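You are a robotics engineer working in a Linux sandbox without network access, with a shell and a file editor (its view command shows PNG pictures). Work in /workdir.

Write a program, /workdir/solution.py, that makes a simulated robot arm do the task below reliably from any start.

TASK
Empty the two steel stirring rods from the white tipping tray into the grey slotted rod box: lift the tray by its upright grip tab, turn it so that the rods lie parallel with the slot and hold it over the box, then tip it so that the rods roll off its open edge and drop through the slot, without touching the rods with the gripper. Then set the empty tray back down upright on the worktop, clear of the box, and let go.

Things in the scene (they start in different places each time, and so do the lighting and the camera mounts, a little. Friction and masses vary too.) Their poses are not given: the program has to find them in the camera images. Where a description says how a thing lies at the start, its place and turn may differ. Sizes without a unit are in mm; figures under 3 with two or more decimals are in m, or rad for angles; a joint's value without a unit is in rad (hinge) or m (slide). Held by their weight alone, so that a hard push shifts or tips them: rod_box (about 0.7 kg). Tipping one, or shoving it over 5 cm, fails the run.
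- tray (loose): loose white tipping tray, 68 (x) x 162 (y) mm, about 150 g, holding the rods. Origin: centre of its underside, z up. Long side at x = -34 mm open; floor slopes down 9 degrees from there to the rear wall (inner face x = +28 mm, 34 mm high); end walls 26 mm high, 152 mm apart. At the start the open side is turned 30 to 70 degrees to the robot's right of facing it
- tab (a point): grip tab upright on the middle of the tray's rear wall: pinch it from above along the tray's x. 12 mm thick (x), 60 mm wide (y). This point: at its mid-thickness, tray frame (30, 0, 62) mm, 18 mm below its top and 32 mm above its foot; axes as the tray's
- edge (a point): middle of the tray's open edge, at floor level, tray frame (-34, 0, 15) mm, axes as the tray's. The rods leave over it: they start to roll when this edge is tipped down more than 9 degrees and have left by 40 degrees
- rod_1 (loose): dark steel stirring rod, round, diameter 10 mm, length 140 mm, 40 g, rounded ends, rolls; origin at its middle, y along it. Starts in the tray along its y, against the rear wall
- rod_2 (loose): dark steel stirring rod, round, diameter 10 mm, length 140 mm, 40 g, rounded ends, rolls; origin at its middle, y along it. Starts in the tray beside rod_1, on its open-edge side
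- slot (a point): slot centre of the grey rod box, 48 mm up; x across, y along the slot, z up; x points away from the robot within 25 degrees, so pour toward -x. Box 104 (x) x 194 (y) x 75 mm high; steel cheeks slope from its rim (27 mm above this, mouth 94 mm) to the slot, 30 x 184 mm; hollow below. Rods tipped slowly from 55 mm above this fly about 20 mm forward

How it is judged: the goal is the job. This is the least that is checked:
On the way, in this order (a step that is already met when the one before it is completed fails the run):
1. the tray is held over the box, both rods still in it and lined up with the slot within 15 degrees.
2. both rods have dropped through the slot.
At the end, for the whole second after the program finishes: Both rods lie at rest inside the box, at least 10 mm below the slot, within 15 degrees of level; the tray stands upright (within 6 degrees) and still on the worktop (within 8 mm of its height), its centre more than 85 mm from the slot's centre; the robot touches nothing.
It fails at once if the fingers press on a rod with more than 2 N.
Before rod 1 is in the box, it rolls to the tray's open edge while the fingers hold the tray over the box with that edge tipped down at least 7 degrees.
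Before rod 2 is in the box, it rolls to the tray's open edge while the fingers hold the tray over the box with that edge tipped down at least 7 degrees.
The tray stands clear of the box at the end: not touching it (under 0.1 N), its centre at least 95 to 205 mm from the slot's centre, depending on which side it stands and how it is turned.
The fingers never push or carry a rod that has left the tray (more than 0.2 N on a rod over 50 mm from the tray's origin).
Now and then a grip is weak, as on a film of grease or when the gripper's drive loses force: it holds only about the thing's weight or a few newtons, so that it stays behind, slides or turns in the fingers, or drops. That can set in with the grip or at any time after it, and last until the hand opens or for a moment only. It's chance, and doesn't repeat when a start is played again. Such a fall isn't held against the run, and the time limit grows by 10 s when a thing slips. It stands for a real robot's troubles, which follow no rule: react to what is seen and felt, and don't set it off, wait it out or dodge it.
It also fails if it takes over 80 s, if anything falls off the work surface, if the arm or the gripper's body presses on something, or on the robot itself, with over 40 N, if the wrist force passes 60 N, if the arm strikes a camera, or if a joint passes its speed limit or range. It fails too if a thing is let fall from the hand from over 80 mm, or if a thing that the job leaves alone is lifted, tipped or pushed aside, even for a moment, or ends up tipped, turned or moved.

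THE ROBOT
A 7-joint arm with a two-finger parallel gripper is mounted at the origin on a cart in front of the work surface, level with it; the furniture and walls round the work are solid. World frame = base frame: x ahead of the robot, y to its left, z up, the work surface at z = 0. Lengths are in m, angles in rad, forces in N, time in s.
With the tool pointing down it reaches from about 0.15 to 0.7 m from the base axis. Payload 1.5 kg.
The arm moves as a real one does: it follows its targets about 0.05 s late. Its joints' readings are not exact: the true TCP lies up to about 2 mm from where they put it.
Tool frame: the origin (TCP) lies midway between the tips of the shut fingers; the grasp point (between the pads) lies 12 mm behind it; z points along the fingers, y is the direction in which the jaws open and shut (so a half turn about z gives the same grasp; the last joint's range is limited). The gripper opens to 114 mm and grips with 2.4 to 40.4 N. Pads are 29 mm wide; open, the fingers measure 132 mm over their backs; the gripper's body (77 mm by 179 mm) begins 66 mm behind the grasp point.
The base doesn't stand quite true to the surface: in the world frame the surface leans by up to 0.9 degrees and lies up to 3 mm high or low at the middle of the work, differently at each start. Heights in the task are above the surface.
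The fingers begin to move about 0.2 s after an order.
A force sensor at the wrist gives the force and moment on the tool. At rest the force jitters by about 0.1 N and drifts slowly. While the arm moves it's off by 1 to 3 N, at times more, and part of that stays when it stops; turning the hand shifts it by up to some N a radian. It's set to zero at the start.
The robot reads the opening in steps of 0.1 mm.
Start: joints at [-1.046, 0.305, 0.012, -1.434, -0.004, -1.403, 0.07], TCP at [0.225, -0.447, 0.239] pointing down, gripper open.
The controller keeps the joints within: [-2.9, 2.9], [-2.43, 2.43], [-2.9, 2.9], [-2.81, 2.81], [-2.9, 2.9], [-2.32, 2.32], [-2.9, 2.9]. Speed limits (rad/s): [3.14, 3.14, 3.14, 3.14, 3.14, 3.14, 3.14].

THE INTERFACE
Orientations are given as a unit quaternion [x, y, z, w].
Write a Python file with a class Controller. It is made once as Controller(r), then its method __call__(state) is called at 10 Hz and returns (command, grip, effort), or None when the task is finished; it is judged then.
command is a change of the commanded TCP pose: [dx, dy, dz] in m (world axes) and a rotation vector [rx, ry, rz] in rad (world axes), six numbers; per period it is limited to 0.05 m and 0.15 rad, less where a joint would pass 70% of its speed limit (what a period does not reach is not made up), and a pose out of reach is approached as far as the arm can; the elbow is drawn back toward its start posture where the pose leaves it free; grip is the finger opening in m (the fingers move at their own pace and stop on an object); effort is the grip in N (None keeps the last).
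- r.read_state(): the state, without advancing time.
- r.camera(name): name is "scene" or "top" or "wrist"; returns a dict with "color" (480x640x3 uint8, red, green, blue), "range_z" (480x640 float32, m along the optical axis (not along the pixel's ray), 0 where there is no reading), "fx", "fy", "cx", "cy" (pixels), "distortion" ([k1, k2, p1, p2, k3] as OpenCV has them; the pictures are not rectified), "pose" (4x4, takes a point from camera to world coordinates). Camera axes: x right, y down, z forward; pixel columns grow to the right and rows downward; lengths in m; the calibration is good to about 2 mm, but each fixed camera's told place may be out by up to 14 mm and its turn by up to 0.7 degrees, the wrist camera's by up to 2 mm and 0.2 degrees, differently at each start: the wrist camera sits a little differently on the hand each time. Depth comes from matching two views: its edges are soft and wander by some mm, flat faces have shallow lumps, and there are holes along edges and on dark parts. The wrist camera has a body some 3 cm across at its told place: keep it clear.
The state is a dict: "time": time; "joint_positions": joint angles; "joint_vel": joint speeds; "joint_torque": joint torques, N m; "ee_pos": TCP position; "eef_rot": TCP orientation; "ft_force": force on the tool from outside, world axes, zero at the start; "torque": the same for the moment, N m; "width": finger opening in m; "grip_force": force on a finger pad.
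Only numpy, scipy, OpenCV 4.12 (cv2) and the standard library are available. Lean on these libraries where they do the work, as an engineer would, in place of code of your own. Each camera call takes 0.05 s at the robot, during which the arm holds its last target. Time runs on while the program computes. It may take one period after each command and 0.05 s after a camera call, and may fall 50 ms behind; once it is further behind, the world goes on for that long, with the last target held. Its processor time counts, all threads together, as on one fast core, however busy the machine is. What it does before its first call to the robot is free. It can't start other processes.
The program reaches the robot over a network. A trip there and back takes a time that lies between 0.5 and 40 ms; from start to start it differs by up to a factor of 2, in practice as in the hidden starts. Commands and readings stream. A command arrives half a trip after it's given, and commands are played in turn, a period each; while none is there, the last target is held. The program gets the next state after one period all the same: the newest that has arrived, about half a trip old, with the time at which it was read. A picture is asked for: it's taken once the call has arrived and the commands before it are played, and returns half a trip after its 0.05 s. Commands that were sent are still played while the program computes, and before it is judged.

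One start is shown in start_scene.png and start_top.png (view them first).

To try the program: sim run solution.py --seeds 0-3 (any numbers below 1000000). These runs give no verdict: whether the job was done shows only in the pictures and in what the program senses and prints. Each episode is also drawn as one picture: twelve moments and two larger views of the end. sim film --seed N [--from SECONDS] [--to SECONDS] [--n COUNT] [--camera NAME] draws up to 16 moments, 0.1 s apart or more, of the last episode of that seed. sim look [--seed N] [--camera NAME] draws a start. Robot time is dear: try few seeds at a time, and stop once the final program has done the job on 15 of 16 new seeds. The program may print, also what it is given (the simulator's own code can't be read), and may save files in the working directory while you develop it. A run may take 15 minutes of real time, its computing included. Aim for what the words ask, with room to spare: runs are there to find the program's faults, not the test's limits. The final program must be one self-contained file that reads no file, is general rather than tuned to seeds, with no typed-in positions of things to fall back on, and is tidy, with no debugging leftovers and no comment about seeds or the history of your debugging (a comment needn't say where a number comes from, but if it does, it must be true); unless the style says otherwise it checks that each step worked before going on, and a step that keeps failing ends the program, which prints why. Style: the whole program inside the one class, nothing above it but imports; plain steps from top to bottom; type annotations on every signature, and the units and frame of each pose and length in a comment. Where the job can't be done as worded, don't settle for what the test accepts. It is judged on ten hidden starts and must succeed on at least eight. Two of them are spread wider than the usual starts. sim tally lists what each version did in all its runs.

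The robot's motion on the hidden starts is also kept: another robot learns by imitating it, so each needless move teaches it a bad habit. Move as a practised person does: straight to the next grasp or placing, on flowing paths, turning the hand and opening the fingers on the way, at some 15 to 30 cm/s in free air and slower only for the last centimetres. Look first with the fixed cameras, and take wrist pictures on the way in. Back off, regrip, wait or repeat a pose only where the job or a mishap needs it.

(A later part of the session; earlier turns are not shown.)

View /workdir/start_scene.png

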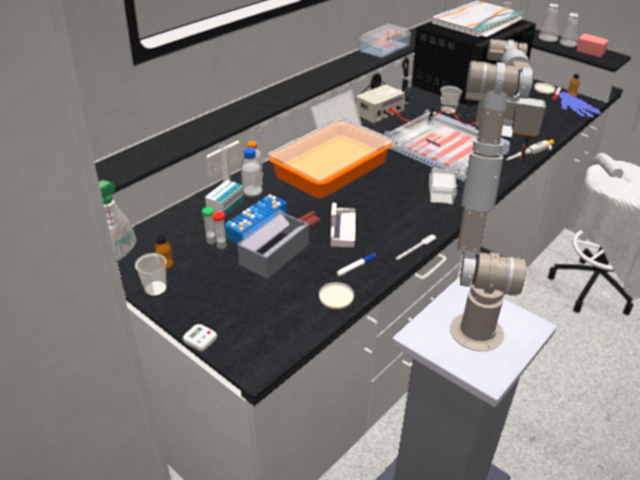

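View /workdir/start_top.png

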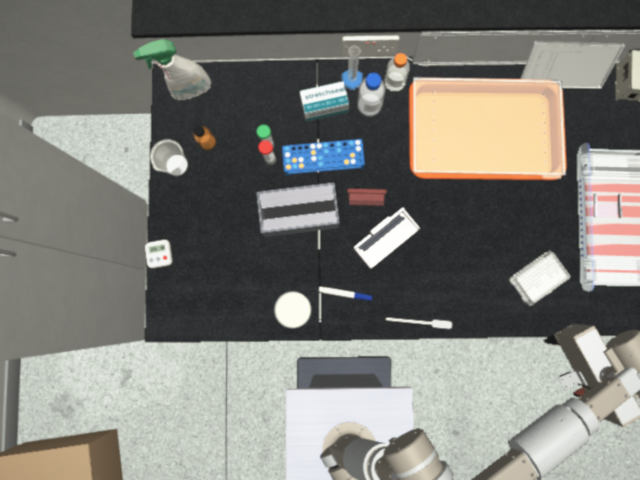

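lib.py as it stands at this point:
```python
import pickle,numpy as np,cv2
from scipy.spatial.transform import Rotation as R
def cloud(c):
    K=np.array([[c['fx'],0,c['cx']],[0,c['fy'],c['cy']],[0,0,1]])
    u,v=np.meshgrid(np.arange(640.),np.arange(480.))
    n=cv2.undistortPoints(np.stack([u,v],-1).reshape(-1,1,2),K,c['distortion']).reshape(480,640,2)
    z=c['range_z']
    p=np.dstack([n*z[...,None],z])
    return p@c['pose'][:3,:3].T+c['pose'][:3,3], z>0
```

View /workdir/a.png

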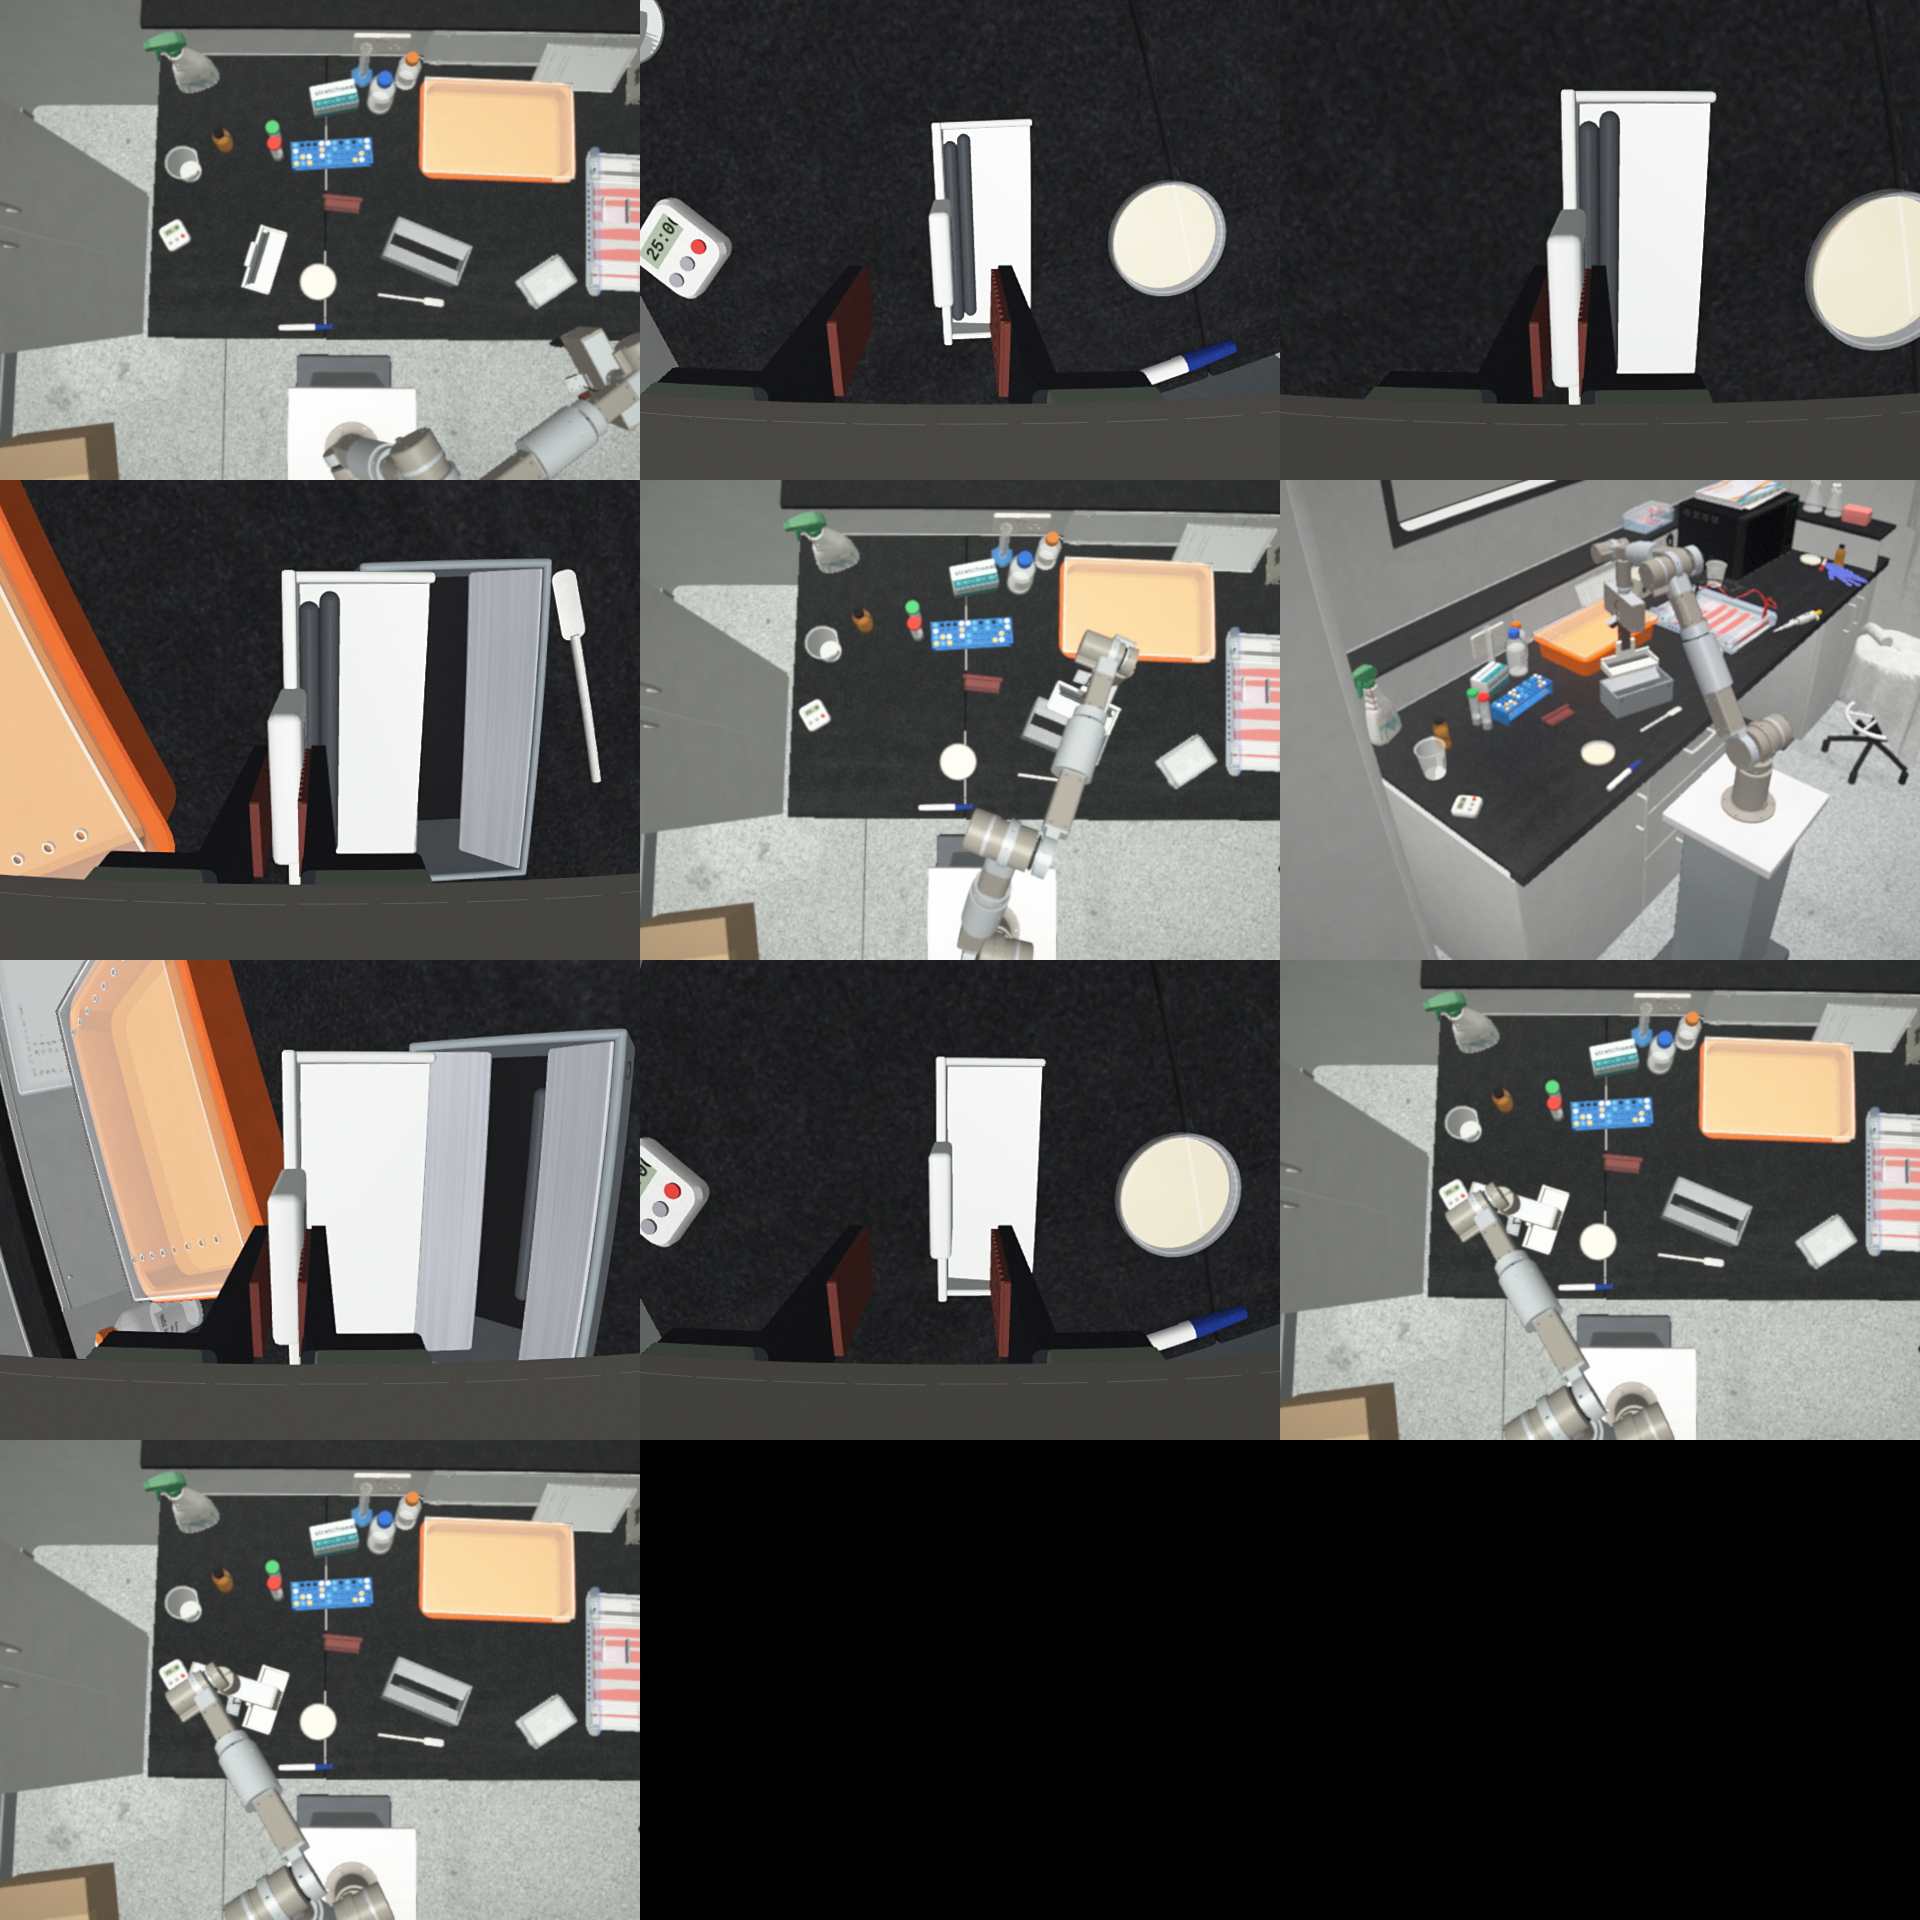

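```bash
cd /workdir; cat > t1.py <<'E'
from lib import *
import sys,time,solution
np.set_printoptions(suppress=True,precision=1,linewidth=220)
log,shots=pickle.load(open('data/r_381024.pkl','rb'))
class Rb:
    def camera(s,n): return s.c
r=Rb();C=solution.Controller(r)
def P(T): return (T[:3,3]*1e3).round(1),R.from_matrix(T[:3,:3]).as_euler('xyz',degrees=True).round(1)
def tcp(st):
    T=np.eye(4);T[:3,:3]=R.from_quat(st['eef_rot']).as_matrix();T[:3,3]=st['ee_pos'];return T
r.c=shots[0][2];t=time.time();tray,box=C._survey();print(P(tray),P(box),time.time()-t)
for i in (1,2,3,6,7):
    r.c=shots[i][2];st=shots[i][3];T=tcp(st);pts,col,eye=C._look('wrist')
    print(i,'cam in tool',P(np.linalg.inv(T)@r.c['pose']),shots[i][1],st['time'])
    g=tray if i in(1,7) else T@np.linalg.inv(C.GRASP)
    for up in ((True,False) if i in(1,7) else (False,)):
        t=time.time();f,s=C._fit(C.tray_faces,pts[(col>.6)&(pts[:,2]>.006)],eye,g,up,.03 if i in(1,7) else .012)
        print('  tray',P(f),round(s,2),'rel',P(np.linalg.inv(g)@f),round(time.time()-t,3))
    if i in(3,6):
        f,s=C._fit(C.box_faces,pts[(col>.25)&(pts[:,2]>.03)&(pts[:,2]<.085)],eye,box,True,.03);print('  box',P(f),s)
ims=[]
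for i in (1,3,6):
    c=shots[i][2];Pp,ok=cloud(c)
    h=cv2.applyColorMap(np.clip((Pp[...,2]+0.01)/0.18*255,0,255).astype(np.uint8),cv2.COLORMAP_TURBO);h[~ok]=0;ims.append(h)
cv2.imwrite('b.png',np.hstack(ims))
E
python3 t1.py; sim film --seed 0 --from 8.9 --to 10.4 --n 16 --camera wrist
```

View /workdir/b.png

```text
(array([479.2, 222.1,  -0.1]), array([ 0. ,  0. , 72.4])) (array([ 492.3, -182.1,   -1.4]), array([  0. ,   0. , -24.2])) 0.23628950119018555
1 cam in tool (array([  71.2,   14. , -171.5]), array([-14.6,  -0.1,  90.1])) 3.4 3.4667
  tray (array([466.3, 223.1,   5.8]), array([ 0. ,  0. , 73.4])) 0.89 rel (array([-3. , 12.6,  5.9]), array([0., 0., 1.])) 0.017
  tray (array([465.8, 223.9,   5.9]), array([ 0.3, -0.5, 73.7])) 0.89 rel (array([-2.3, 13.2,  5.9]), array([ 0.3, -0.5,  1.3])) 0.017
2 cam in tool (array([  70.8,   13.5, -165.9]), array([-14.6,  -0. ,  90. ])) 5.2667 5.3333
  tray (array([463.9, 221.8,   6.2]), array([ 0.4, -0.2, 73.9])) 0.95 rel (array([ 0.8, -0.6, -3.9]), array([ 0.8, -0.4,  0.7])) 0.013
3 cam in tool (array([  70.5,   14.2, -166. ]), array([-14.6,  -0. ,  90. ])) 8.2333 8.2917
  tray (array([ 539.4, -207.9,   87.3]), array([  0.3,   0.1, -23.8])) 0.93 rel (array([-0.4, -1. , -5.7]), array([ 0.6, -0.1,  0.9])) 0.014
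  box (array([ 490. , -177.8,    2. ]), array([  0. ,   0. , -22.7])) 0.9292828685258964
6 cam in tool (array([  70.7,   14. , -165.8]), array([-14.6,   0.2,  89.9])) 10.9167 10.975
  tray (array([ 543.6, -208.9,  111.6]), array([ -0.5, -39.2, -23.1])) 0.88 rel (array([-1.2, -1.3, -5.6]), array([0.6, 0.1, 0.7])) 0.017
  box (array([ 487.7, -177.5,    1.6]), array([  0. ,   0. , -22.1])) 0.9566898685228151
7 cam in tool (array([  71. ,   13.6, -165.3]), array([-14.6,  -0. ,  90. ])) 16.375 16.4333
  tray (array([466.6, 218.6,   5.9]), array([ 0. ,  0. , 71.7])) 0.92 rel (array([-7.2, 10.9,  6. ]), array([ 0. ,  0. , -0.7])) 0.013
  tray (array([466.5, 219.7,   5.8]), array([ 0.3, -0.4, 73.4])) 0.92 rel (array([-6.2, 11.3,  5.9]), array([ 0.3, -0.4,  1. ])) 0.013
picture: /workdir/pics/part_0_0.png
```

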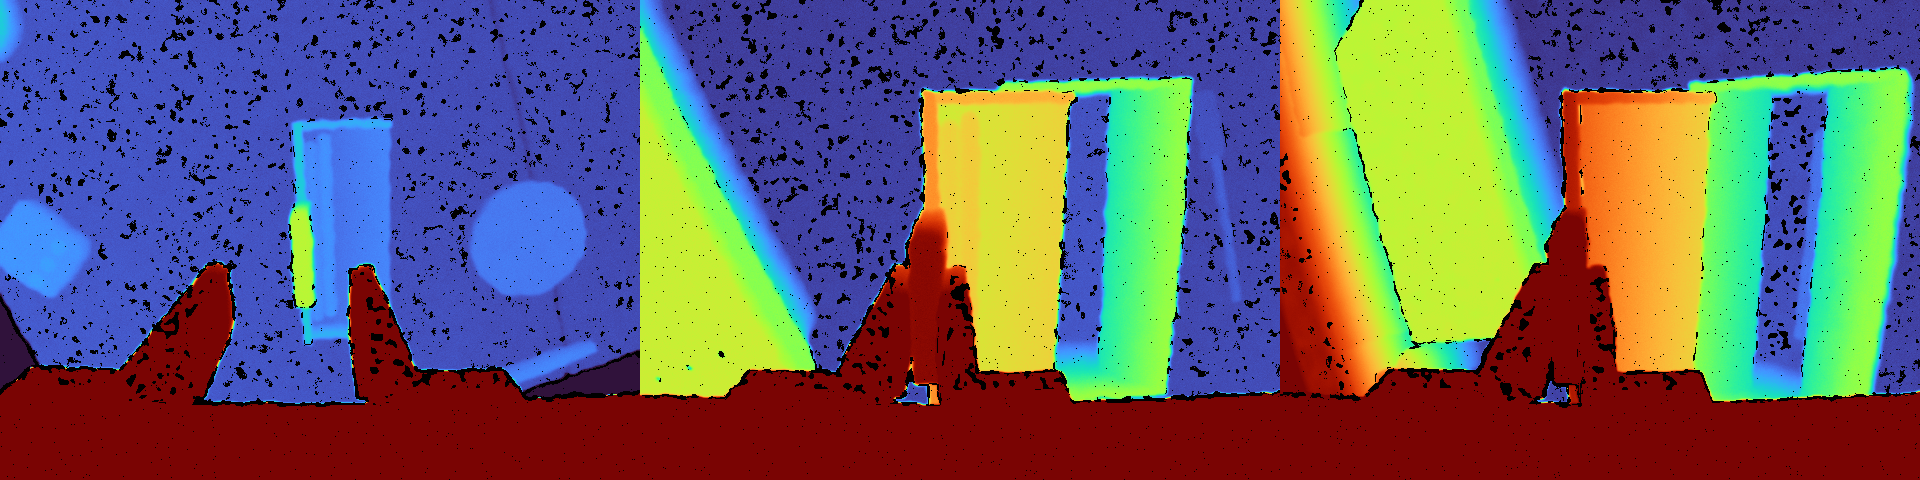

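View /workdir/pics/part_0_0.png

```bash
cd /workdir; cat > reach.txt <<'E'

class Controller(Controller):
    def _job(self):
        self.target=self._tcp(); self.opening=0.012
        for x,y,yaw in ((0.40,-0.28,28),(0.40,0.0,0),(0.42,0.31,-30),(0.63,0.0,0)):
            box=np.eye(4);box[:3,:3]=Rotation.from_euler('z',yaw,degrees=True).as_matrix();box[:3,3]=x,y,0
            pour=lambda a:self._pour_pose(box,np.radians(a))@self.GRASP
            yield from self._glide([],pour(0),0.3)
            print(x,y,yaw)
            for a in list(range(0,43,2))+[42]*2+list(range(42,-1,-3)):
                yield self._order(pour(a))
                if a%6==0:
                    e=np.linalg.inv(self.target)@self._tcp()
                    print(a,self.state['joint_positions'].round(2),np.abs(self.state['joint_vel']).max().round(1),(e[:3,3]*1e3).round(0),Rotation.from_matrix(e[:3,:3]).as_rotvec(degrees=True).round(0))
E
cat solution.py reach.txt > reach.py; sim run reach.py --seeds 0
```

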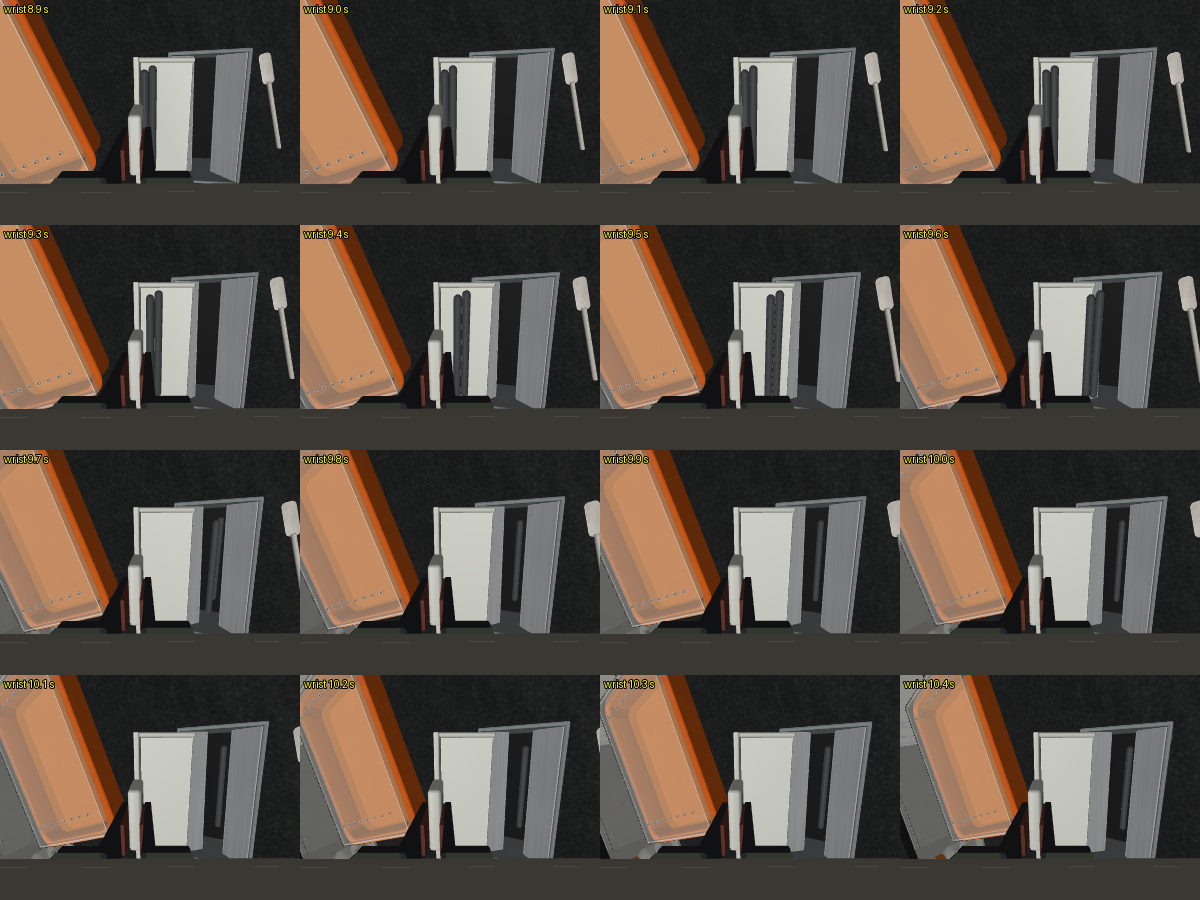

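```text
seed 0: ran (23.41 s)
  peaks (forces smoothed over 0.04 s; joint_speed as a share of its limit): {'wrist_N': 3.25, 'joint_speed': 0.46}
  printed:
    0.4 -0.28 28
    0 [-0.49  0.42  0.12 -1.54 -0.06 -1.18  0.73] 0.1 [ 1.  4. -4.] [-0.  0.  0.]
    6 [-0.54  0.39  0.12 -1.58  0.02 -1.14  0.65] 0.3 [ 1.  2. -2.] [-2.  0.  0.]
    12 [-0.6   0.34  0.12 -1.62  0.13 -1.08  0.53] 0.4 [ 1.  2. -2.] [-2.  0. -0.]
    18 [-0.67  0.31  0.12 -1.66  0.24 -1.04  0.4 ] 0.5 [ 1.  3. -3.] [-2.  0. -0.]
    24 [-0.75  0.29  0.12 -1.7   0.37 -1.01  0.26] 0.5 [ 2.  4. -3.] [-2.  0. -0.]
    30 [-0.83  0.27  0.12 -1.74  0.51 -1.01  0.11] 0.5 [ 2.  3. -4.] [-2.  0. -0.]
    36 [-0.91  0.27  0.12 -1.77  0.65 -1.02 -0.05] 0.5 [ 2.  3. -4.] [-2.  0. -0.]
    42 [-0.99  0.27  0.11 -1.8   0.77 -1.04 -0.2 ] 0.5 [ 3.  1. -6.] [-2.  1. -1.]
    42 [-1.    0.28  0.11 -1.81  0.8  -1.05 -0.23] 0.1 [  5.   5. -10.] [-1.  1. -0.]
    42 [-1.    0.28  0.11 -1.81  0.8  -1.05 -0.23] 0.1 [ 4.  3. -9.] [-1.  1. -0.]
    42 [-1.    0.28  0.11 -1.81  0.81 -1.05 -0.23] 0.1 [ 1. -1. -6.] [-0.  0. -0.]
    36 [-0.94  0.27  0.11 -1.8   0.72 -1.03 -0.12] 0.7 [-1.  7. -5.] [ 1. -0.  1.]
    30 [-0.85  0.27  0.11 -1.76  0.59 -1.01  0.04] 0.8 [-3.  4. -3.] [ 1. -0.  0.]
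    24 [-0.77  0.28  0.1  -1.73  0.45 -1.01  0.19] 0.7 [-5.  3. -5.] [ 1. -0.  0.]
    18 [-0.68  0.3   0.09 -1.69  0.32 -1.03  0.34] 0.7 [-5.  4. -5.] [ 1. -0.  0.]
    12 [-0.6   0.33  0.08 -1.64  0.2  -1.06  0.47] 0.6 [-5.  4. -5.] [ 1. -0.  0.]
    6 [-0.53  0.37  0.07 -1.6   0.1  -1.11  0.58] 0.5 [-6.  3. -4.] [ 1. -0.  0.]
    0 [-0.46  0.41  0.06 -1.55  0.   -1.17  0.68] 0.4 [-6.  3. -4.] [ 1. -1.  0.]
    0.4 0.0 0
    0 [ 0.05  0.34  0.02 -1.67 -0.01 -1.15  1.66] 0.0 [ 2.  3. -4.] [-0.  0.  0.]
    6 [ 0.07  0.27  0.01 -1.75 -0.02 -1.05  1.66] 0.4 [ 2.  4. -3.] [-2.  0.  0.]
    12 [ 0.09  0.19 -0.02 -1.84 -0.02 -0.93  1.67] 0.4 [ 2.  4. -4.] [-2.  0.  0.]
    18 [ 0.12  0.12 -0.04 -1.94 -0.04 -0.8   1.68] 0.4 [ 2.  3. -4.] [-2.  0.  0.]
    24 [ 0.15  0.04 -0.06 -2.04 -0.07 -0.67  1.71] 0.4 [ 2.  3. -4.] [-2.  0. -0.]
    30 [ 0.18 -0.02 -0.07 -2.15 -0.12 -0.53  1.77] 0.5 [ 2.  3. -5.] [-2.  0. -0.]
    36 [ 0.18 -0.09 -0.07 -2.26 -0.22 -0.39  1.87] 0.5 [ 7.  2. -5.] [-2.  1.  0.]
    42 [ 0.11 -0.15  0.01 -2.38 -0.4  -0.23  2.06] 0.8 [ 6.  1. -5.] [-2.  1.  0.]
    42 [ 0.07 -0.17  0.04 -2.41 -0.44 -0.2   2.1 ] 0.1 [ 6.  3. -6.] [-1.  1.  0.]
    42 [ 0.07 -0.17  0.05 -2.41 -0.44 -0.2   2.1 ] 0.1 [ 5.  1. -6.] [-0.  1.  0.]
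    42 [ 0.06 -0.17  0.06 -2.41 -0.44 -0.19  2.1 ] 0.1 [ 4.  0. -6.] [-0.  1.  0.]
    36 [ 0.17 -0.12 -0.04 -2.32 -0.3  -0.31  1.96] 0.9 [ 3.  3. -8.] [1. 0. 0.]
    30 [ 0.2  -0.05 -0.09 -2.2  -0.16 -0.46  1.82] 0.7 [ 3.  4. -7.] [1. 0. 0.]
    24 [ 0.2   0.01 -0.09 -2.09 -0.09 -0.6   1.74] 0.7 [ 1.  4. -7.] [1. 0. 0.]
    18 [ 0.18  0.09 -0.09 -1.99 -0.04 -0.73  1.69] 0.7 [ 1.  5. -7.] [1. 0. 0.]
    12 [ 0.15  0.16 -0.07 -1.89 -0.02 -0.86  1.66] 0.6 [ 0.  5. -7.] [ 1.  0. -0.]
    6 [ 0.13  0.24 -0.06 -1.79 -0.   -0.99  1.64] 0.6 [ 0.  5. -6.] [ 1.  0. -0.]
    0 [ 0.11  0.32 -0.04 -1.69  0.01 -1.11  1.63] 0.6 [ 0.  5. -6.] [ 1.  0. -0.]
    0.42 0.31 -30
    0 [ 0.55  0.5   0.01 -1.42 -0.   -1.23  2.66] 0.0 [ 3.  2. -4.] [-0.  0.  0.]
    6 [ 0.62  0.47 -0.02 -1.46 -0.07 -1.18  2.72] 0.3 [ 1.  4. -2.] [-2.  1. -0.]
    12 [ 0.71  0.44 -0.06 -1.52 -0.16 -1.13  2.81] 0.4 [ 2.  3. -3.] [-2.  1. -0.]
    18 [ 0.89  0.44 -0.22 -1.56 -0.2  -1.07  2.88] 0.9 [ 2.  1. -6.] [-1.  0. -0.]
    24 [ 1.16  0.49 -0.51 -1.57 -0.16 -1.01  2.88] 0.9 [ 2.  1. -6.] [-2.  0. -0.]
    30 [ 1.38  0.59 -0.76 -1.59 -0.1  -0.95  2.88] 0.7 [ 1.  2. -6.] [-2.  0. -0.]
    36 [ 1.54  0.7  -0.95 -1.61 -0.03 -0.9   2.88] 0.5 [ 1.  2. -6.] [-2.  0. -0.]
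    42 [ 1.66  0.82 -1.09 -1.64  0.03 -0.86  2.88] 0.4 [ 1.  2. -5.] [-2.  0. -0.]
    42 [ 1.68  0.84 -1.11 -1.64  0.05 -0.85  2.88] 0.1 [ 0.  5. -6.] [-1.  0. -0.]
    42 [ 1.68  0.84 -1.12 -1.64  0.05 -0.85  2.89] 0.0 [ 2.  1. -6.] [-1.  0. -0.]
    42 [ 1.68  0.84 -1.12 -1.64  0.05 -0.85  2.89] 0.0 [ 3. -1. -5.] [-1.  0.  0.]
    36 [ 1.62  0.8  -1.08 -1.62  0.07 -0.88  2.84] 0.5 [ 7. -1. -5.] [2. 1. 0.]
    30 [ 1.51  0.74 -1.01 -1.58  0.1  -0.92  2.76] 0.5 [ 8. -2. -3.] [2. 1. 1.]
    24 [ 1.4   0.69 -0.93 -1.54  0.14 -0.98  2.68] 0.6 [ 8. -1. -3.] [2. 1. 0.]
    18 [ 1.28  0.65 -0.84 -1.49  0.18 -1.04  2.62] 0.7 [ 8.  0. -3.] [2. 1. 0.]
    12 [ 1.14  0.62 -0.73 -1.45  0.21 -1.1   2.56] 0.7 [ 8.  1. -3.] [2. 1. 0.]
    6 [ 1.01  0.62 -0.62 -1.4   0.24 -1.17  2.5 ] 0.7 [ 8.  1. -2.] [2. 1. 0.]
    0 [ 0.88  0.62 -0.53 -1.35  0.28 -1.25  2.45] 0.6 [ 8.  1. -5.] [2. 1. 1.]
    0.63 0.0 0
    0 [ 0.06  0.9  -0.04 -0.71  0.03 -1.53  1.61] 0.1 [ 4.  3. -4.] [-0.  0.  0.]
    6 [ 0.07  0.82 -0.05 -0.87  0.03 -1.38  1.61] 0.6 [1. 3. 1.] [-2.  0.  0.]
    12 [ 0.09  0.72 -0.06 -1.05  0.03 -1.2   1.61] 0.6 [-0.  2.  0.] [-2.  0.  0.]
    18 [ 0.1   0.63 -0.08 -1.21  0.03 -1.02  1.61] 0.6 [-1.  2. -0.] [-2.  0.  0.]
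    24 [ 0.12  0.55 -0.09 -1.36  0.03 -0.85  1.61] 0.6 [-1.  2. -1.] [-2.  0. -0.]
    30 [ 0.14  0.49 -0.11 -1.5   0.03 -0.68  1.61] 0.6 [-1.  2. -1.] [-2.  0.  0.]
    36 [ 0.16  0.43 -0.13 -1.62  0.03 -0.5   1.62] 0.6 [-1.  2. -1.] [-2.  0.  0.]
    42 [ 0.19  0.39 -0.15 -1.74  0.02 -0.32  1.62] 0.6 [-1.  1. -1.] [-2.  0.  0.]
    42 [ 0.2   0.38 -0.16 -1.77  0.02 -0.29  1.63] 0.1 [-1.  3. -2.] [-1.  0.  0.]
    42 [ 0.2   0.38 -0.16 -1.77  0.02 -0.28  1.63] 0.0 [-0.  1. -3.] [-1.  0.  0.]
    42 [ 0.2   0.38 -0.16 -1.77  0.02 -0.28  1.63] 0.0 [ 0.  0. -4.] [-1.  0.  0.]
    36 [ 0.17  0.4  -0.14 -1.69  0.02 -0.41  1.63] 0.9 [ 3.  2. -9.] [1. 0. 0.]
    30 [ 0.14  0.44 -0.11 -1.57  0.02 -0.59  1.62] 0.9 [ 2.  2. -9.] [1. 0. 0.]
    24 [ 0.11  0.5  -0.08 -1.44  0.01 -0.76  1.62] 0.9 [ 2.  3. -9.] [1. 0. 0.]
    18 [ 0.08  0.57 -0.05 -1.3  -0.   -0.93  1.63] 0.9 [ 2.  3. -9.] [2. 0. 0.]
    12 [ 0.06  0.65 -0.01 -1.15 -0.01 -1.11  1.63] 0.9 [ 2.  4. -9.] [2. 0. 0.]
    6 [ 0.04  0.74  0.02 -0.98 -0.03 -1.29  1.64] 0.9 [ 2.  4. -9.] [2. 0. 0.]
    0 [ 0.02  0.85  0.07 -0.79 -0.06 -1.47  1.65] 1.0 [ 2.  4. -9.] [2. 1. 0.]
seed 0 drawn, picture: /workdir/pics/film_11_0.png
1 run
```

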